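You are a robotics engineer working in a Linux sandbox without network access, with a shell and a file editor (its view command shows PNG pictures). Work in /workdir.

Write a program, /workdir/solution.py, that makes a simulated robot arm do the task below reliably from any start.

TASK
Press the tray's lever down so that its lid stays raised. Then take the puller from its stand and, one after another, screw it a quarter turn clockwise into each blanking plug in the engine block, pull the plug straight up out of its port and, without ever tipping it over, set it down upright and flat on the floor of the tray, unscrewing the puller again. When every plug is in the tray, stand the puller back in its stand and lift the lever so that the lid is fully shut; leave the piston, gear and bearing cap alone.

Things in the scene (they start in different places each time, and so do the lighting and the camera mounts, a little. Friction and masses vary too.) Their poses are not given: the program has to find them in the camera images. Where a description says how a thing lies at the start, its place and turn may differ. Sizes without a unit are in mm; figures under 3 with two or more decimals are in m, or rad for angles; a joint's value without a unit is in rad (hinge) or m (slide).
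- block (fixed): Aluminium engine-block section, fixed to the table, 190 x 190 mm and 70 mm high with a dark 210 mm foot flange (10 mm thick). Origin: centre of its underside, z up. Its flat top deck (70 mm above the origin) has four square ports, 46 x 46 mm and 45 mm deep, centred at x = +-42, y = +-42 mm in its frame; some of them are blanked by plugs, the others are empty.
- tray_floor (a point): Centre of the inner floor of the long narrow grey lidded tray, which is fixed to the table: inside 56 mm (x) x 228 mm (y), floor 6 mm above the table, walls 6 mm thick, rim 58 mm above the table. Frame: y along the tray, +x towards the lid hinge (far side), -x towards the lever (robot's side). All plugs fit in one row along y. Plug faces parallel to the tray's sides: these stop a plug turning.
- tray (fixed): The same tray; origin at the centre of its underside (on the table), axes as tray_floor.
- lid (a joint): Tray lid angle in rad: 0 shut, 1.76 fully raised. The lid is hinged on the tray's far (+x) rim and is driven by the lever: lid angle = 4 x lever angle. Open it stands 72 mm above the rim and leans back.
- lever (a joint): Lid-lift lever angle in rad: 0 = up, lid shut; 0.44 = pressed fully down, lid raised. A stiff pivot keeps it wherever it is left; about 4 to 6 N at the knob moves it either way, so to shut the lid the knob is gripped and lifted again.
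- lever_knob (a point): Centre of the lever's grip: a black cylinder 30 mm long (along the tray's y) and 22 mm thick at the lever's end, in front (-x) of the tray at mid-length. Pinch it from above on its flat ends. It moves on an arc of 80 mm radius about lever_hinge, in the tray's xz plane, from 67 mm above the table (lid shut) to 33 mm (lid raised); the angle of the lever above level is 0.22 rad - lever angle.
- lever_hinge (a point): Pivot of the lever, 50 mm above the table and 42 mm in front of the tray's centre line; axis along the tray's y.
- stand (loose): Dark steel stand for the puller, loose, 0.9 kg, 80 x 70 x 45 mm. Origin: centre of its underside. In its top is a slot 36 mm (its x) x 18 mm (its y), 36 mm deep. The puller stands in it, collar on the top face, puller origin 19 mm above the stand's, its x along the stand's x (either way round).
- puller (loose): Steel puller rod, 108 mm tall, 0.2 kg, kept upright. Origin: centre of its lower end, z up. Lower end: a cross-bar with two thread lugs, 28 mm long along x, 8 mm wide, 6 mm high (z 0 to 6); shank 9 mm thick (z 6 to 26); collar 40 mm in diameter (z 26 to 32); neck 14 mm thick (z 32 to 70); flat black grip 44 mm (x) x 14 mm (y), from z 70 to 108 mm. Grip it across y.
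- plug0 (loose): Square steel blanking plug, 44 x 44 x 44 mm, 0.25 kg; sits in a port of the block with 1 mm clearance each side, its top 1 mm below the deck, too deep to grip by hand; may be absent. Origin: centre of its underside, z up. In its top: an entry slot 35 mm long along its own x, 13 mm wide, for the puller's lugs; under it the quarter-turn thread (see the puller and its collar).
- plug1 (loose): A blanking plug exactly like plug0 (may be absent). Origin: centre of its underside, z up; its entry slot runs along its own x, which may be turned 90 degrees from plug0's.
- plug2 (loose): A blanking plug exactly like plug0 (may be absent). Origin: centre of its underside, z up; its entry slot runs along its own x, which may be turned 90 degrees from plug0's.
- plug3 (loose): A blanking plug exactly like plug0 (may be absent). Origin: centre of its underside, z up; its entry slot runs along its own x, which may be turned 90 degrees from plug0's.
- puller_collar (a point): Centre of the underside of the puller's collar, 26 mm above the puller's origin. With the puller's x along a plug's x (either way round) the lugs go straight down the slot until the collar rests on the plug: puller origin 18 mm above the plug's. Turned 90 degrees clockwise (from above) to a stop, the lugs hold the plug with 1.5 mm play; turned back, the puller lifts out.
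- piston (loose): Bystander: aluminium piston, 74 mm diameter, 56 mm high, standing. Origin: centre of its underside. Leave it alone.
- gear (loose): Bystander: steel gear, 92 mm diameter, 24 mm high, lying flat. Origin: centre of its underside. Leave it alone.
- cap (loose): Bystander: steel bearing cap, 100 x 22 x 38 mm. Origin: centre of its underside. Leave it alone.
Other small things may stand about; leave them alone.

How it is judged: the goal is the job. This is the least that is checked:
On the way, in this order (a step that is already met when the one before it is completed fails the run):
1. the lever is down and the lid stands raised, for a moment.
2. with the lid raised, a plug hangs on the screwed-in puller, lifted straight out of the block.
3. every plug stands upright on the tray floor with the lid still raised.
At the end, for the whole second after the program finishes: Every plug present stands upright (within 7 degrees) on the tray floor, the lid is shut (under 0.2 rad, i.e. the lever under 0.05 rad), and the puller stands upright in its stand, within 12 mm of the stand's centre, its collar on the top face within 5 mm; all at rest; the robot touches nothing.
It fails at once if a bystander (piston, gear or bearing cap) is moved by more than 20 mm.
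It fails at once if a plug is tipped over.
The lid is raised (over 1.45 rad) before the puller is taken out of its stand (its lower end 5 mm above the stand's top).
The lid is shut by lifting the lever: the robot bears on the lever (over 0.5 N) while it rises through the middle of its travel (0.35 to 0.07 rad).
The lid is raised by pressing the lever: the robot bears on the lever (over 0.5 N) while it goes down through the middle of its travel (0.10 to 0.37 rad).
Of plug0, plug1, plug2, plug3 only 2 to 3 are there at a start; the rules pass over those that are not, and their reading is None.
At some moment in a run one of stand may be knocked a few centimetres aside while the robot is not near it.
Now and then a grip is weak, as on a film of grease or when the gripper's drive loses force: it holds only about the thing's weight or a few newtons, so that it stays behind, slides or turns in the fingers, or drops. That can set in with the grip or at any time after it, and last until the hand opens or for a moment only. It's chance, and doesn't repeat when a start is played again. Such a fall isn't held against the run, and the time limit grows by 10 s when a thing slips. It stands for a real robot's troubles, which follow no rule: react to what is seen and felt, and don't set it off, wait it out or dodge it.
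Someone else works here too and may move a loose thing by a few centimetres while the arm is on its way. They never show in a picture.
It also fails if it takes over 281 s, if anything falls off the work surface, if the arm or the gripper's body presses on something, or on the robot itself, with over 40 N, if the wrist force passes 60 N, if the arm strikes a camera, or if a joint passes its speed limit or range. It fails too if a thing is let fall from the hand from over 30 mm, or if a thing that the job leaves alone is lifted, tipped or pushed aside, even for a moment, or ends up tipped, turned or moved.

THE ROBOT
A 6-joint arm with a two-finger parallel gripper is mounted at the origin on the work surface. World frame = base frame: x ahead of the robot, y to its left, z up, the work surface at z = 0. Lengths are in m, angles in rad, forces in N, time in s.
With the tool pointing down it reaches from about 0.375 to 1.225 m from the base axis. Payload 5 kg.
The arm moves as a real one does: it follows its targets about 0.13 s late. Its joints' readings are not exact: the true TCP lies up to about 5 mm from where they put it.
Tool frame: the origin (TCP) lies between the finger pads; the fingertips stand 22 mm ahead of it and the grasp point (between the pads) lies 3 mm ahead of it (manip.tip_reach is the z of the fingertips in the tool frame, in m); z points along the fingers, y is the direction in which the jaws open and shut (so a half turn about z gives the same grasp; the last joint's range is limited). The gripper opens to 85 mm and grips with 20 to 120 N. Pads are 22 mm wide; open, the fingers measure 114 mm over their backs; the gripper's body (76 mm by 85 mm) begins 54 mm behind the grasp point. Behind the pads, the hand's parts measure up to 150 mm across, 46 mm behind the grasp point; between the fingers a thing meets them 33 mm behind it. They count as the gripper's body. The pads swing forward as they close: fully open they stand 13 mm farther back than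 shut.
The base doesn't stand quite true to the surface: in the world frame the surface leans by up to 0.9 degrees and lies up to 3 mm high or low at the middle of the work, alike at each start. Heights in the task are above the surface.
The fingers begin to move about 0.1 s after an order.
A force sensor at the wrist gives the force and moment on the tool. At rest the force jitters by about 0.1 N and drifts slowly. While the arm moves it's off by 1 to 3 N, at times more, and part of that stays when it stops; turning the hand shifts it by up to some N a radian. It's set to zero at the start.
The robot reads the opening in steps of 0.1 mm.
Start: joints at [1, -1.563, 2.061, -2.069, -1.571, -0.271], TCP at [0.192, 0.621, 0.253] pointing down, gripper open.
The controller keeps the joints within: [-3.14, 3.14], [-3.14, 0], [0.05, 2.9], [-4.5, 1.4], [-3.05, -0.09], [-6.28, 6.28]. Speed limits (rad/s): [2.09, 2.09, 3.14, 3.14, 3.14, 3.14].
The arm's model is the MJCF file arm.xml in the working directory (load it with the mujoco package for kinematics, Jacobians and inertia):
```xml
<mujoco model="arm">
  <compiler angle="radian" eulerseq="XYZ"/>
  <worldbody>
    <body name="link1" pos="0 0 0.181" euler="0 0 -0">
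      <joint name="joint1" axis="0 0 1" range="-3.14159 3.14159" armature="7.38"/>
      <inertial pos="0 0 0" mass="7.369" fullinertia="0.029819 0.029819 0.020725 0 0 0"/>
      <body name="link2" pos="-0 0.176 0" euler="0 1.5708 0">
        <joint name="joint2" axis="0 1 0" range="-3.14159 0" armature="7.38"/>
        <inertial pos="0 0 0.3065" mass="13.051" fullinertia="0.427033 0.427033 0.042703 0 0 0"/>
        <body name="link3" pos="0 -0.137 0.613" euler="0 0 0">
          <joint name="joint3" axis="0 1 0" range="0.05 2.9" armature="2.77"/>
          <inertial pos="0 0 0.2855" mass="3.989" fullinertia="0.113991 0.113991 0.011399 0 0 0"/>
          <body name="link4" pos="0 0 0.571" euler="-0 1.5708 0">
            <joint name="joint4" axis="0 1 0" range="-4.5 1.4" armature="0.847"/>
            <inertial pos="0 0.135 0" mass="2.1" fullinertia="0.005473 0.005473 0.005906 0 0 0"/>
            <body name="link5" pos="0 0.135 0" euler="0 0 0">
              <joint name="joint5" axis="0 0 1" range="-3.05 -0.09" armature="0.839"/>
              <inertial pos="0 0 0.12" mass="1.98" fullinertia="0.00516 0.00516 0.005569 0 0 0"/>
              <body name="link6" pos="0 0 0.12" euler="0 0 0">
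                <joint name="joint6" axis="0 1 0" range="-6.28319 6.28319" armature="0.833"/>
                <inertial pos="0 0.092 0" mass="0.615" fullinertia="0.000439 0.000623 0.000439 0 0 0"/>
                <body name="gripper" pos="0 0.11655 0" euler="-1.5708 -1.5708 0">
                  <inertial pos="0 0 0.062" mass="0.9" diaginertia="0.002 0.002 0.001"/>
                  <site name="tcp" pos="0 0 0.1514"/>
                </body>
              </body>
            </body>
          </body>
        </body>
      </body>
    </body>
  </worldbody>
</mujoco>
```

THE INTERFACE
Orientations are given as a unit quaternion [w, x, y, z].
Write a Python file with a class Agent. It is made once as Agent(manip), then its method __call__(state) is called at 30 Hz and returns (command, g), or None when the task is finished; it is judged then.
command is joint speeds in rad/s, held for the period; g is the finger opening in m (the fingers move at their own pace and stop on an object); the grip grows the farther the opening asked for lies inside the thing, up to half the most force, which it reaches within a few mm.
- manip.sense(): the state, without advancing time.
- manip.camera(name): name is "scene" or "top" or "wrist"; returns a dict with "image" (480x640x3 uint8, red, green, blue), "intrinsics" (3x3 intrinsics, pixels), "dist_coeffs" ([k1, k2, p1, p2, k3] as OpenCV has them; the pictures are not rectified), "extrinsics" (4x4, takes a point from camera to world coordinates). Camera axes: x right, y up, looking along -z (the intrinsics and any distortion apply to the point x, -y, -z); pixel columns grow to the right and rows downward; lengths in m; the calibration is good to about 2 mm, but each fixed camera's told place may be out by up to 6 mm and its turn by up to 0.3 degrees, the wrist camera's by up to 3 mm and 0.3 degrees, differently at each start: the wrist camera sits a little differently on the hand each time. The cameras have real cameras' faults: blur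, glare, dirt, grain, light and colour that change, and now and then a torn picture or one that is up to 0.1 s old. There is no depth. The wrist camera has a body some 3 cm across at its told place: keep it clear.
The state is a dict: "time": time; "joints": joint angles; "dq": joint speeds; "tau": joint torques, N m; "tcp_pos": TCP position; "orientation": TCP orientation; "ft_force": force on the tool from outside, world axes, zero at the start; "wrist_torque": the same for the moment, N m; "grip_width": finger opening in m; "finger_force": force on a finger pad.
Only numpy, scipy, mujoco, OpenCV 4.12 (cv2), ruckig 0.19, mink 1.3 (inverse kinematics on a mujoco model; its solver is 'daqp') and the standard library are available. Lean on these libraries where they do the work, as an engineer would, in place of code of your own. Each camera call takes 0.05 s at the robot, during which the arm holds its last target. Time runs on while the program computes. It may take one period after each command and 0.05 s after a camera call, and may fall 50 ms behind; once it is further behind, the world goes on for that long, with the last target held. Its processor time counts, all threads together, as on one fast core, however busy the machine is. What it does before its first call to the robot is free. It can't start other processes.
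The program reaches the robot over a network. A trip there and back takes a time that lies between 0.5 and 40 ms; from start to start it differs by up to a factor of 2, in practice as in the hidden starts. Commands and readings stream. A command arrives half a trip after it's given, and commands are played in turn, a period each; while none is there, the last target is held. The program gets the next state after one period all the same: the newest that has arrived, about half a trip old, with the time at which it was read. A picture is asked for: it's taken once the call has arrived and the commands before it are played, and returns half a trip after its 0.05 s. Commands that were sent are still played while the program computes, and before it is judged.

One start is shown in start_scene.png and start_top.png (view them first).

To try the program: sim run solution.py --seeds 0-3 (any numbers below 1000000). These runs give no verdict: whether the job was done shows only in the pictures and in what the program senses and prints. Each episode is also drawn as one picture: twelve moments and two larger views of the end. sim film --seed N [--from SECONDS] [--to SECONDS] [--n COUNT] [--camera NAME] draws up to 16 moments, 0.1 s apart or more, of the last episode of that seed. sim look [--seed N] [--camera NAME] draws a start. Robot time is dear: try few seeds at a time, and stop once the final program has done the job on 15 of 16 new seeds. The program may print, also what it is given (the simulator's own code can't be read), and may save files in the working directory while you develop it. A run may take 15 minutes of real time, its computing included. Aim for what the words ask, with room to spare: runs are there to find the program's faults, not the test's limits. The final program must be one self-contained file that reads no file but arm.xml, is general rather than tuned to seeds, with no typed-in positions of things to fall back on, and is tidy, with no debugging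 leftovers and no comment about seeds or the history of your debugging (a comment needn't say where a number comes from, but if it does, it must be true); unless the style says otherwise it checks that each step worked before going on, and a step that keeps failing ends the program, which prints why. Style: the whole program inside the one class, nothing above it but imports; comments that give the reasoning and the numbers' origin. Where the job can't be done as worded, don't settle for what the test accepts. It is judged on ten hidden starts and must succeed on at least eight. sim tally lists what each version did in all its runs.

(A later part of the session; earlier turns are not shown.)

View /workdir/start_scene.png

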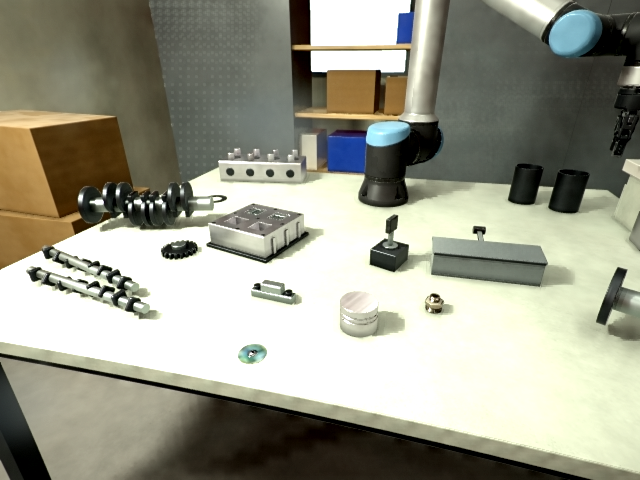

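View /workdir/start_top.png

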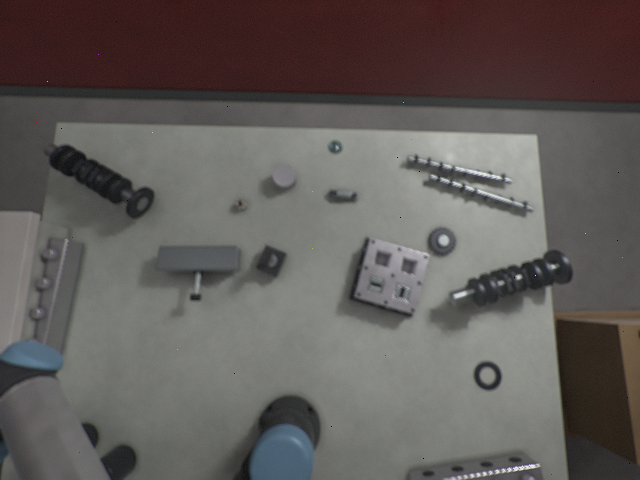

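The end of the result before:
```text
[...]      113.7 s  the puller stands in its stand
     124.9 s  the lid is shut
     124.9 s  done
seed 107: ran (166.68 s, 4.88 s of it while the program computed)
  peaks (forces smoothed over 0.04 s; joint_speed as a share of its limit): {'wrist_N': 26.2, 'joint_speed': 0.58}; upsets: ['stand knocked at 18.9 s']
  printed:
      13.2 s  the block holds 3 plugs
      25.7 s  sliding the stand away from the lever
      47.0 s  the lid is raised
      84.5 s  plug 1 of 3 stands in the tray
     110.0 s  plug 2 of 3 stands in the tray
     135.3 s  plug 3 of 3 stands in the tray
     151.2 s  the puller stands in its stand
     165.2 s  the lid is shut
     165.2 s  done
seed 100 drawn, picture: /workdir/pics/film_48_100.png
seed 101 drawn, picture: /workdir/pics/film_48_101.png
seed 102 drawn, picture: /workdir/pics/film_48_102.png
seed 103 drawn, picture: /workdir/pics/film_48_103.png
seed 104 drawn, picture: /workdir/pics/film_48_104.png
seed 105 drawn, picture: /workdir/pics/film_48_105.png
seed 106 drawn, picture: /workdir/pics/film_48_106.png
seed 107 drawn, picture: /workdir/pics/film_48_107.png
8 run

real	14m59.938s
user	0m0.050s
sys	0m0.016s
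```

```bash
cd /workdir; time sim run solution.py --seeds 108-115
```

```text
seed 108: ran (153.84 s, 6.41 s of it while the program computed)
  peaks (forces smoothed over 0.04 s; joint_speed as a share of its limit): {'wrist_N': 28.15, 'joint_speed': 0.58}; upsets: ['stand knocked at 35.5 s']
  printed:
      14.3 s  the block holds 3 plugs
      33.8 s  the lid is raised
      70.9 s  plug 1 of 3 stands in the tray
      96.5 s  plug 2 of 3 stands in the tray
     123.5 s  plug 3 of 3 stands in the tray
     140.6 s  the puller stands in its stand
     152.3 s  the lid is shut
     152.3 s  done
seed 109: ran (154.46 s, 5.98 s of it while the program computed)
  peaks (forces smoothed over 0.04 s; joint_speed as a share of its limit): {'wrist_N': 33.53, 'joint_speed': 0.72}
  printed:
      14.8 s  the block holds 3 plugs
      32.7 s  the lid is raised
      70.1 s  plug 1 of 3 stands in the tray
      97.6 s  plug 2 of 3 stands in the tray
     125.3 s  plug 3 of 3 stands in the tray
     141.7 s  the puller stands in its stand
     152.8 s  the lid is shut
     152.8 s  done
seed 110: ran (148.5 s, 4.87 s of it while the program computed)
  peaks (forces smoothed over 0.04 s; joint_speed as a share of its limit): {'wrist_N': 26.98, 'joint_speed': 0.69}; upsets: ['stand knocked at 42.8 s']
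  printed:
      13.0 s  the block holds 3 plugs
      31.2 s  the lid is raised
      67.5 s  plug 1 of 3 stands in the tray
      93.9 s  plug 2 of 3 stands in the tray
     120.0 s  plug 3 of 3 stands in the tray
     136.2 s  the puller stands in its stand
     147.0 s  the lid is shut
     147.0 s  done
seed 111: ran (150.94 s, 4.41 s of it while the program computed)
  peaks (forces smoothed over 0.04 s; joint_speed as a share of its limit): {'wrist_N': 25.85, 'joint_speed': 0.71}; upsets: ['stand knocked at 24.4 s']
  printed:
      13.2 s  the block holds 3 plugs
      32.1 s  the lid is raised
      69.4 s  plug 1 of 3 stands in the tray
      96.0 s  plug 2 of 3 stands in the tray
     121.8 s  plug 3 of 3 stands in the tray
     137.9 s  the puller stands in its stand
     149.4 s  the lid is shut
     149.4 s  done
seed 112: ran (131.27 s, 4.33 s of it while the program computed)
  peaks (forces smoothed over 0.04 s; joint_speed as a share of its limit): {'wrist_N': 26.97, 'joint_speed': 0.69}; upsets: ['stand knocked at 33.7 s']
  printed:
      12.1 s  the block holds 2 plugs
      36.5 s  the lid is raised
      72.7 s  plug 1 of 2 stands in the tray
      99.3 s  plug 2 of 2 stands in the tray
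     115.5 s  the puller stands in its stand
     129.6 s  the lid is shut
     129.6 s  done
seed 113: ran (123.78 s, 4.17 s of it while the program computed)
  peaks (forces smoothed over 0.04 s; joint_speed as a share of its limit): {'wrist_N': 28.57, 'joint_speed': 0.7}
  printed:
      12.5 s  the block holds 2 plugs
      31.2 s  the lid is raised
      68.0 s  plug 1 of 2 stands in the tray
      95.5 s  plug 2 of 2 stands in the tray
     111.4 s  the puller stands in its stand
     122.2 s  the lid is shut
     122.2 s  done
seed 114: ran (154.71 s, 5.47 s of it while the program computed)
  peaks (forces smoothed over 0.04 s; joint_speed as a share of its limit): {'wrist_N': 30.6, 'joint_speed': 0.69}; upsets: ['stand knocked at 51.6 s']
  printed:
      14.0 s  the block holds 3 plugs
      33.1 s  the lid is raised
      70.1 s  plug 1 of 3 stands in the tray
      98.0 s  plug 2 of 3 stands in the tray
     125.2 s  plug 3 of 3 stands in the tray
     141.9 s  the puller stands in its stand
     153.2 s  the lid is shut
     153.2 s  done
seed 115: ran (123.95 s, 3.68 s of it while the program computed)
  peaks (forces smoothed over 0.04 s; joint_speed as a share of its limit): {'wrist_N': 36.4, 'joint_speed': 0.69}; upsets: ['stand knocked at 9.1 s']
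  printed:
      12.1 s  the block holds 2 plugs
      30.8 s  the lid is raised
      68.1 s  plug 1 of 2 stands in the tray
      94.9 s  plug 2 of 2 stands in the tray
     111.3 s  the puller stands in its stand
     122.5 s  the lid is shut
     122.5 s  done
seed 108 drawn, picture: /workdir/pics/film_56_108.png
seed 109 drawn, picture: /workdir/pics/film_56_109.png
seed 110 drawn, picture: /workdir/pics/film_56_110.png
seed 111 drawn, picture: /workdir/pics/film_56_111.png
seed 112 drawn, picture: /workdir/pics/film_56_112.png
seed 113 drawn, picture: /workdir/pics/film_56_113.png
seed 114 drawn, picture: /workdir/pics/film_56_114.png
seed 115 drawn, picture: /workdir/pics/film_56_115.png
8 run

real	13m43.289s
user	0m0.076s
sys	0m0.013s
```

```bash
cd /workdir; python - <<'E'
import subprocess,cv2,glob,numpy as np
T=dict(zip(range(100,116),(140.8,111.5,111.8,116.2,116.1,116.2,113.7,151.2,140.6,141.7,136.2,137.9,115.5,111.4,141.9,111.3)))
P=dict(zip(range(100,116),(124.8,95.3,95.6,99.5,100.4,100,97.4,135.3,123.5,125.3,120,121.8,99.3,95.5,125.2,94.9)))
A=[];B=[]
for s in T:
    o=subprocess.run(f'sim film --seed {s} --from {P[s]+.6} --to {T[s]} --n 2 --camera wrist',shell=True,capture_output=True,text=True).stdout.split()[-1]
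    im=cv2.imread(o); A.append(cv2.resize(im[:300,:800] if im.shape[0]<=300 else im,(640,240)))
    f=cv2.imread(glob.glob(f'pics/film_*_{s}.png')[0]); B.append(np.hstack([cv2.resize(f[450:675,900:][40:160,60:260],(400,240)),cv2.resize(f[675:,600:][130:330,130:500],(444,240)),cv2.resize(f[675:,:600],(320,240))]))
cv2.imwrite('m0.png',np.vstack([np.hstack(A[i:i+3] + [A[0]*0]*(3-len(A[i:i+3]))) for i in range(0,16,3)]))
cv2.imwrite('m1.png',np.vstack([np.hstack(B[i:i+2]) for i in range(0,16,2)]))
E
cmp solution.py dev/final1.py && sim tally
```

View /workdir/m0.png

View /workdir/m1.png

```text
versions 1-1: 2 runs
version 2, dev/c1.py: 12 runs, on seeds 2-13; peak wrist force 0 N, highest fall 0 mm, largest shift of a thing to be left alone 0 mm
version 3, dev/c2.py: 4 runs, on seeds 2-5; peak wrist force 2 N, highest fall 0 mm, largest shift of a thing to be left alone 0 mm
version 4, dev/a1.py: 2 runs, on seeds 2-3; peak wrist force 48 N, highest fall 9 mm, largest shift of a thing to be left alone 0 mm
version 5, dev/a2.py: 2 runs, on seeds 4-5; peak wrist force 26 N, highest fall 0 mm, largest shift of a thing to be left alone 0 mm
version 6, dev/a3.py: 4 runs, on seeds 6-9; peak wrist force 27 N, highest fall 0 mm, largest shift of a thing to be left alone 0 mm
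version 7, dev/a4.py: 8 runs, on seeds 9-16; peak wrist force 28 N, highest fall 0 mm, largest shift of a thing to be left alone 0 mm
version 8, dev/i1.py: 1 runs, on seeds 14; peak wrist force 26 N, highest fall 22 mm, largest shift of a thing to be left alone 0 mm
version 9, dev/i2.py: 1 runs, on seeds 16; peak wrist force 62 N, highest fall 19 mm, largest shift of a thing to be left alone 0 mm
version 10, dev/i2.py: 1 runs, on seeds 10; peak wrist force 24 N, highest fall 38 mm, largest shift of a thing to be left alone 0 mm
version 11, dev/i1.py: 1 runs, on seeds 8; peak wrist force 41 N, highest fall 36 mm, largest shift of a thing to be left alone 0 mm
version 12, dev/i1.py: 2 runs, on seeds 11,15; peak wrist force 26 N, highest fall 32 mm, largest shift of a thing to be left alone 0 mm
version 13, solution.py as it stands: 16 runs, on seeds 100-115; peak wrist force 36 N, highest fall 0 mm, largest shift of a thing to be left alone 0 mm
```

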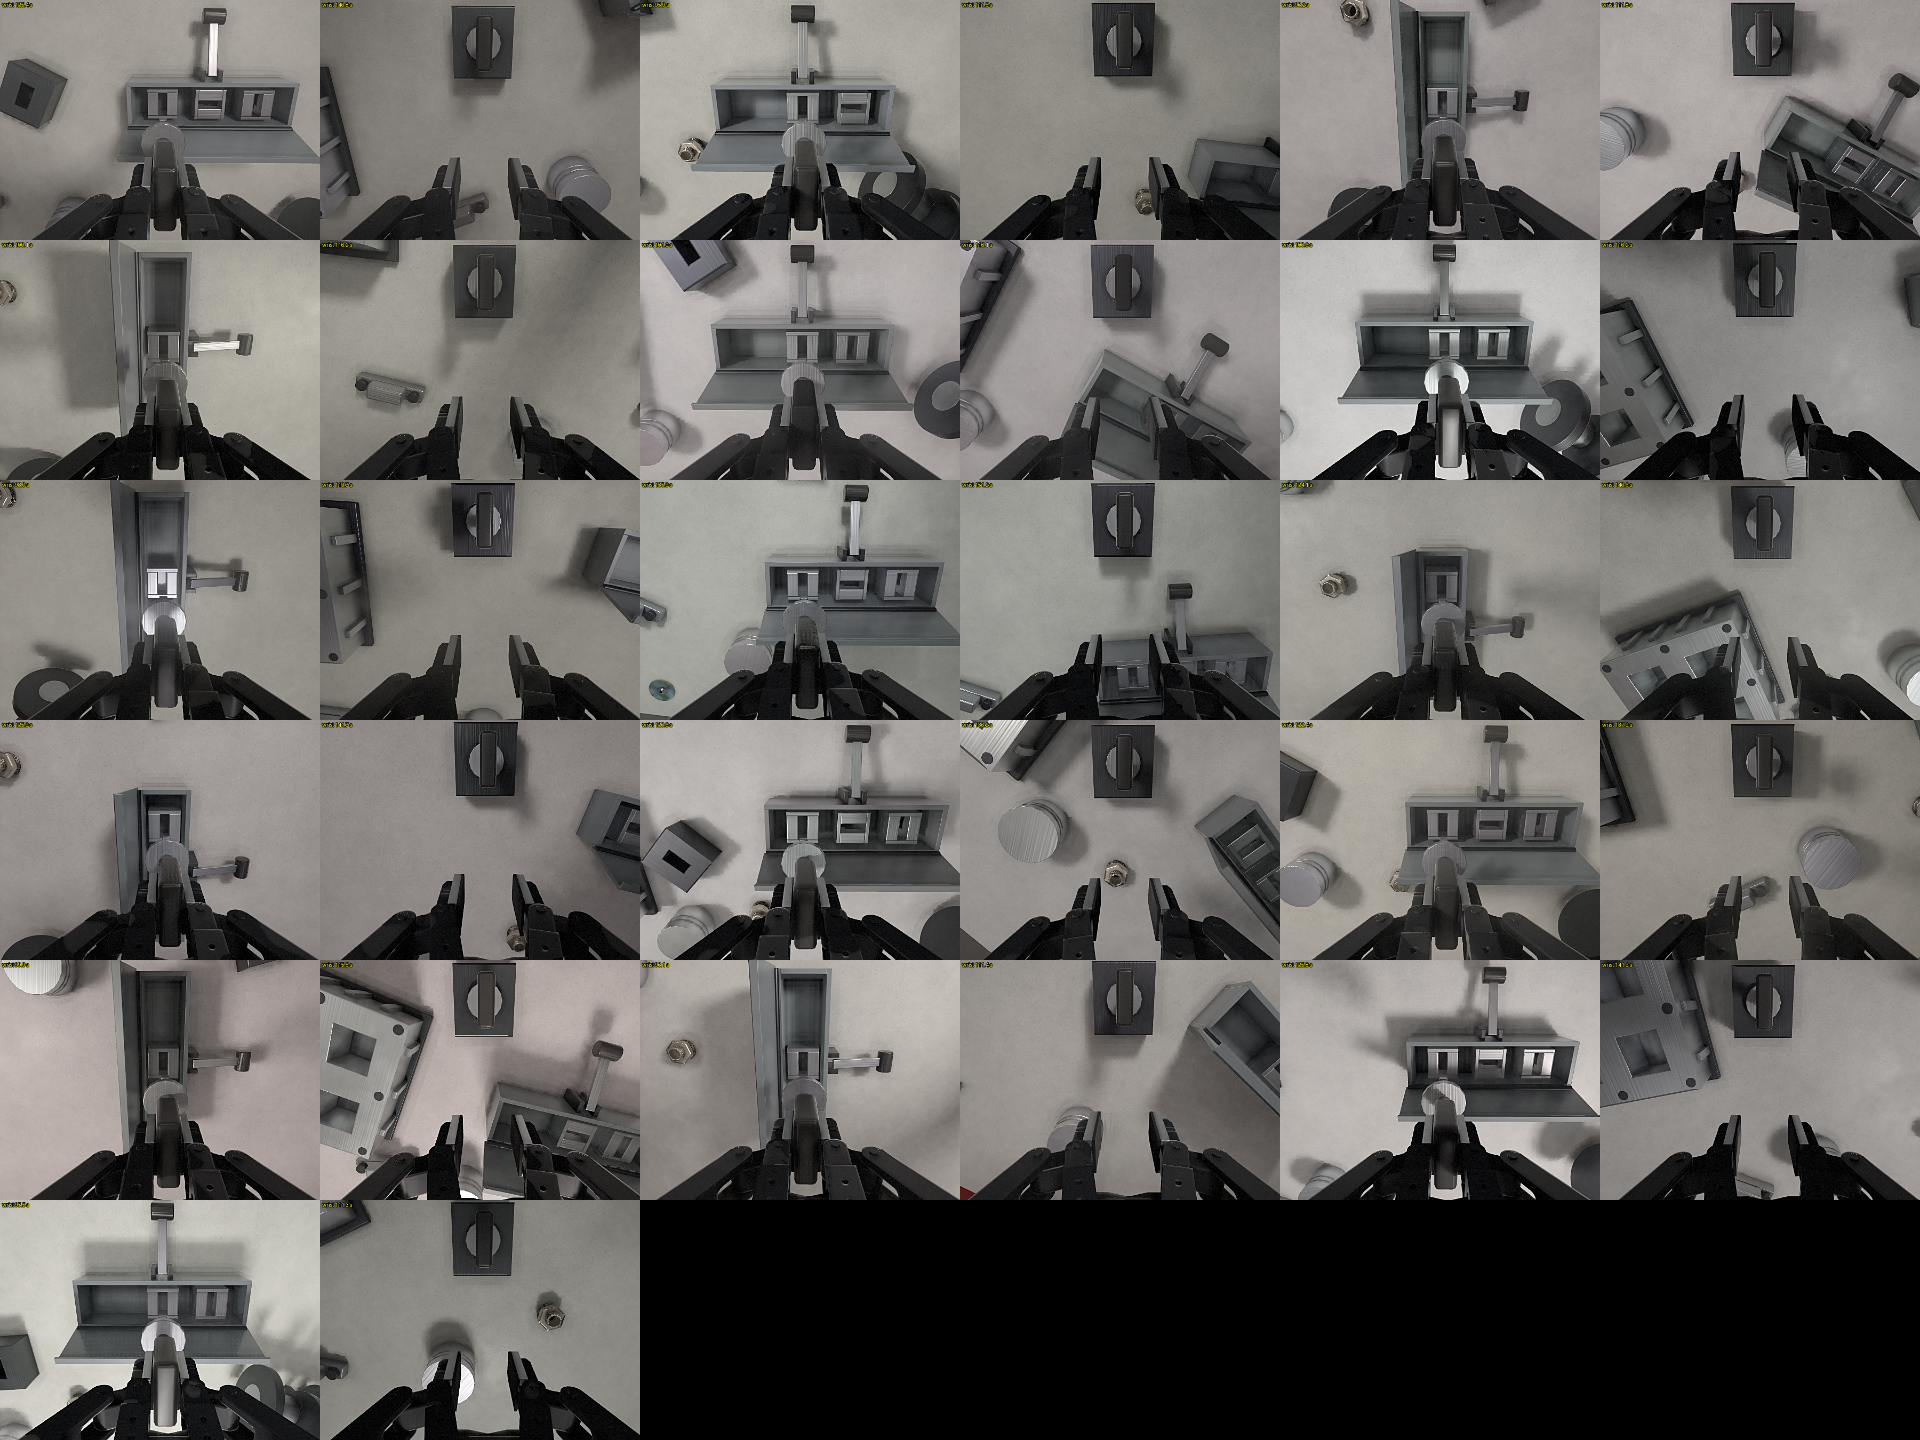

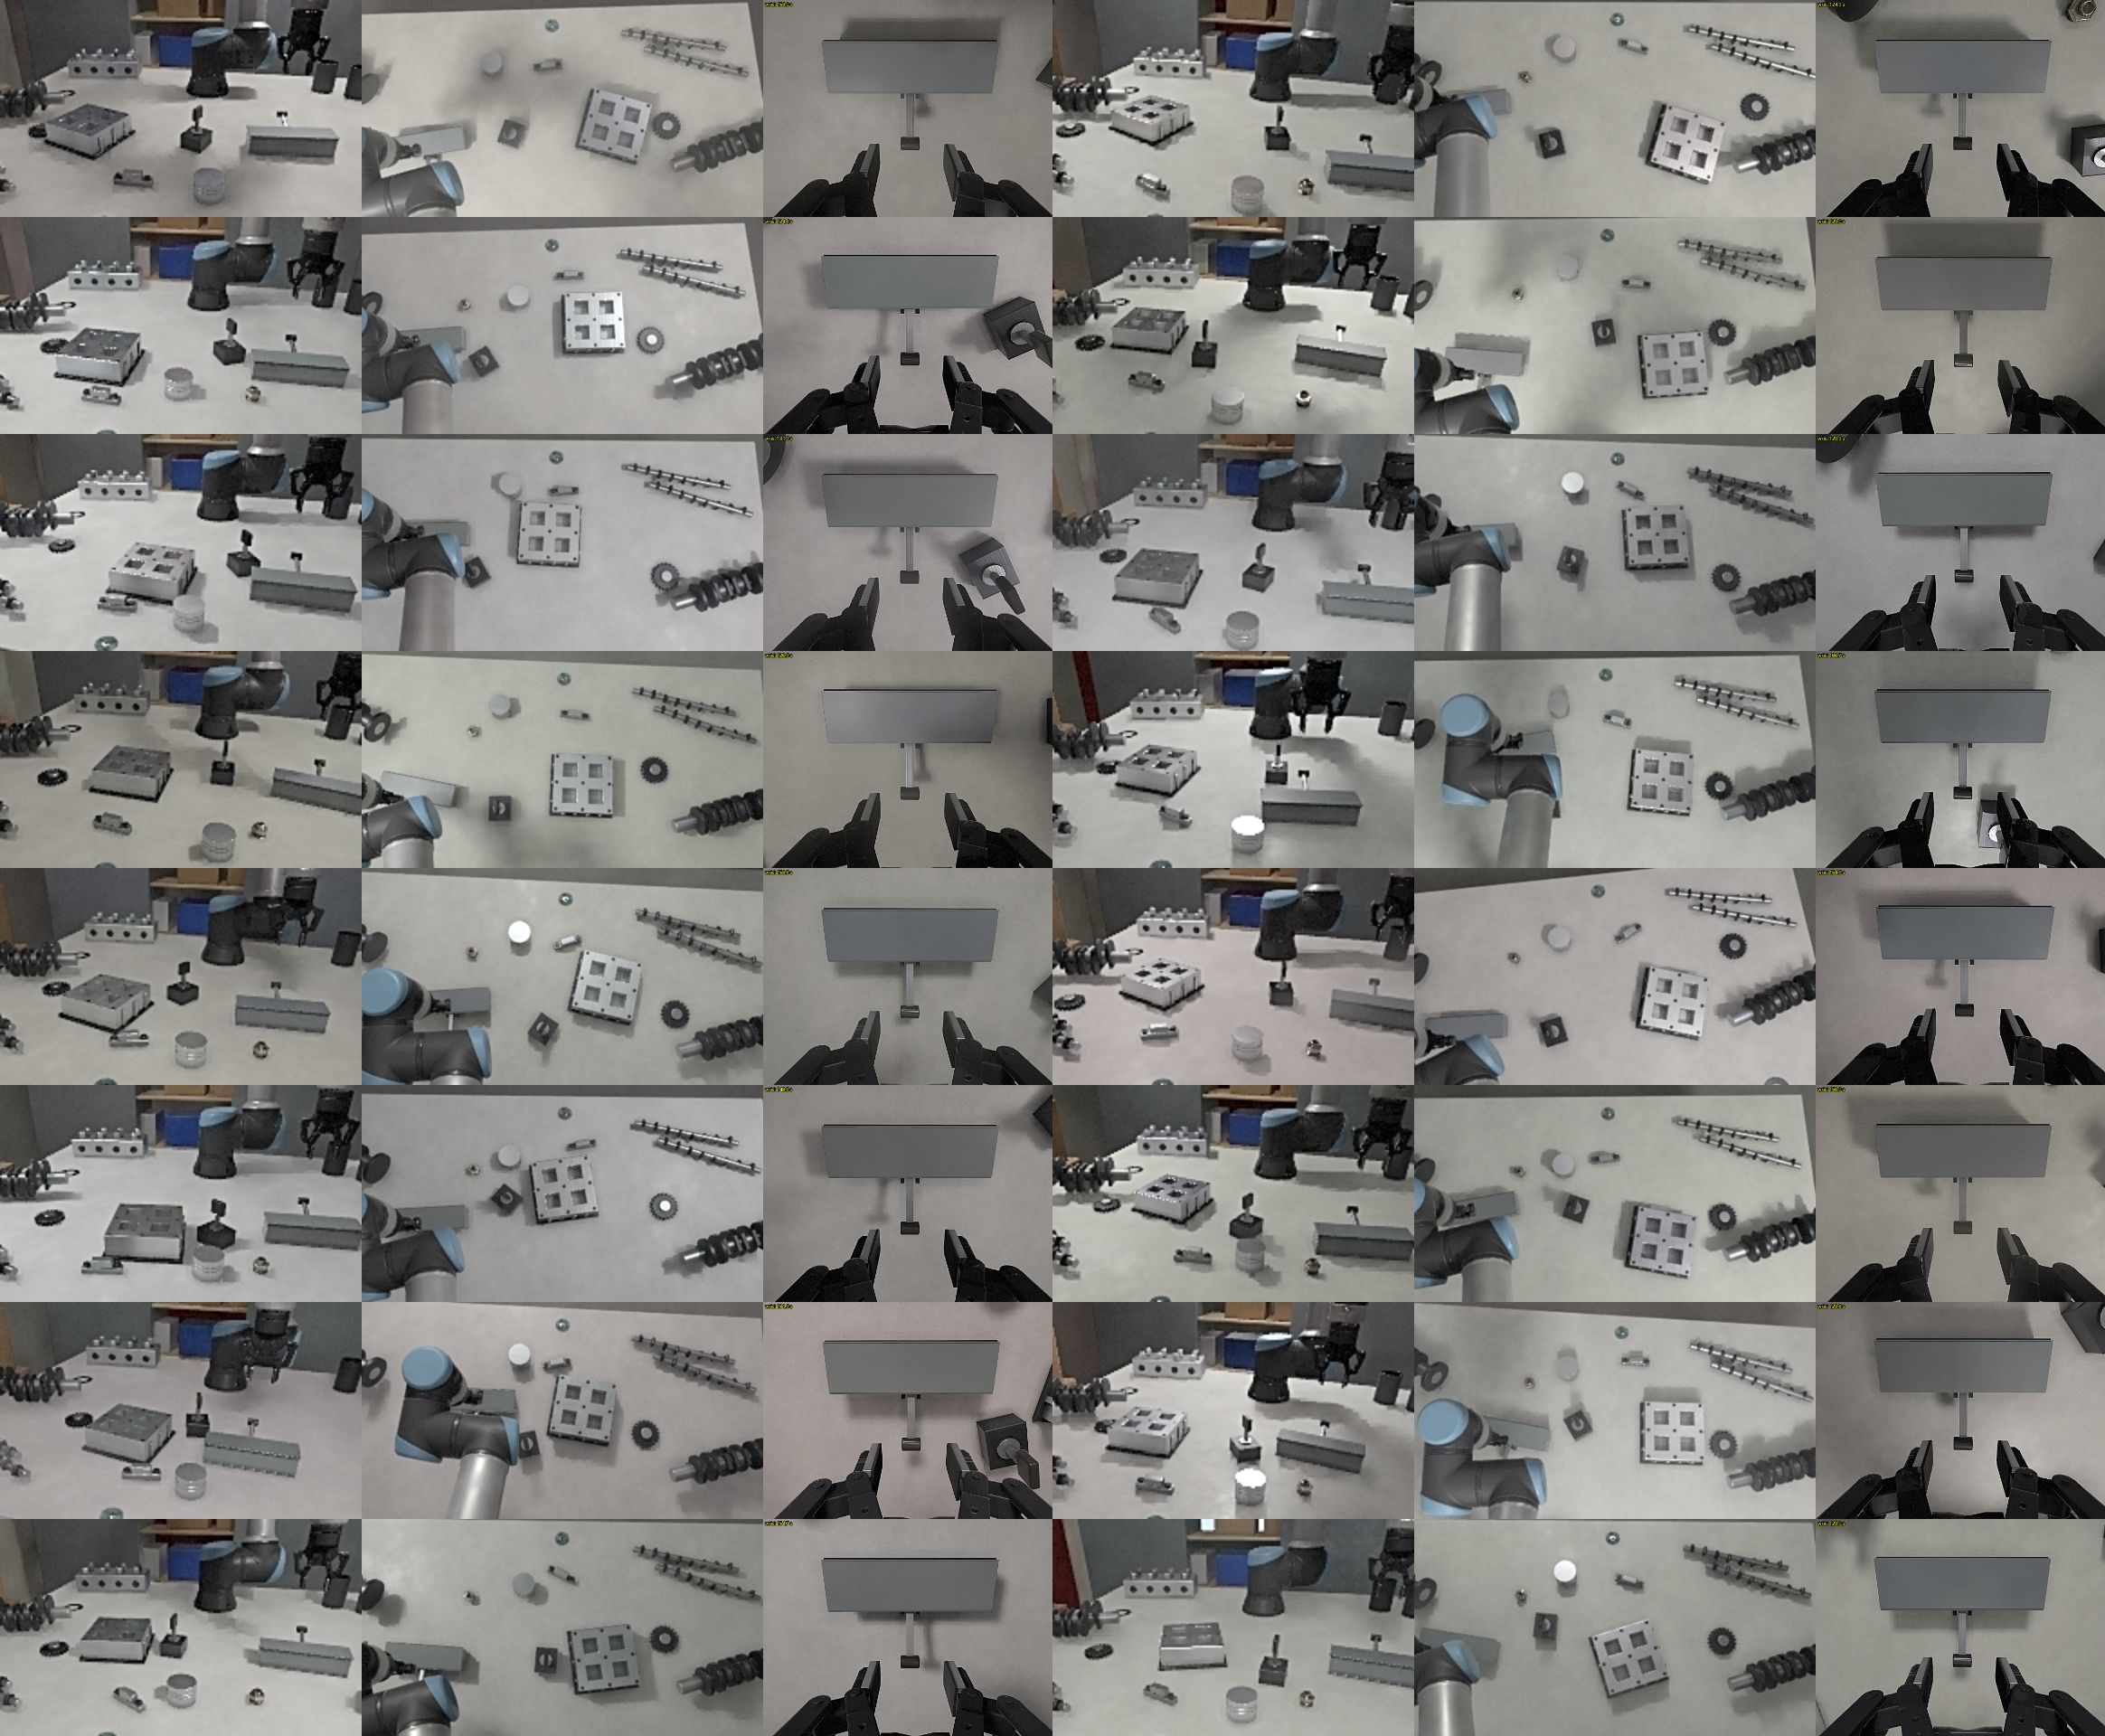

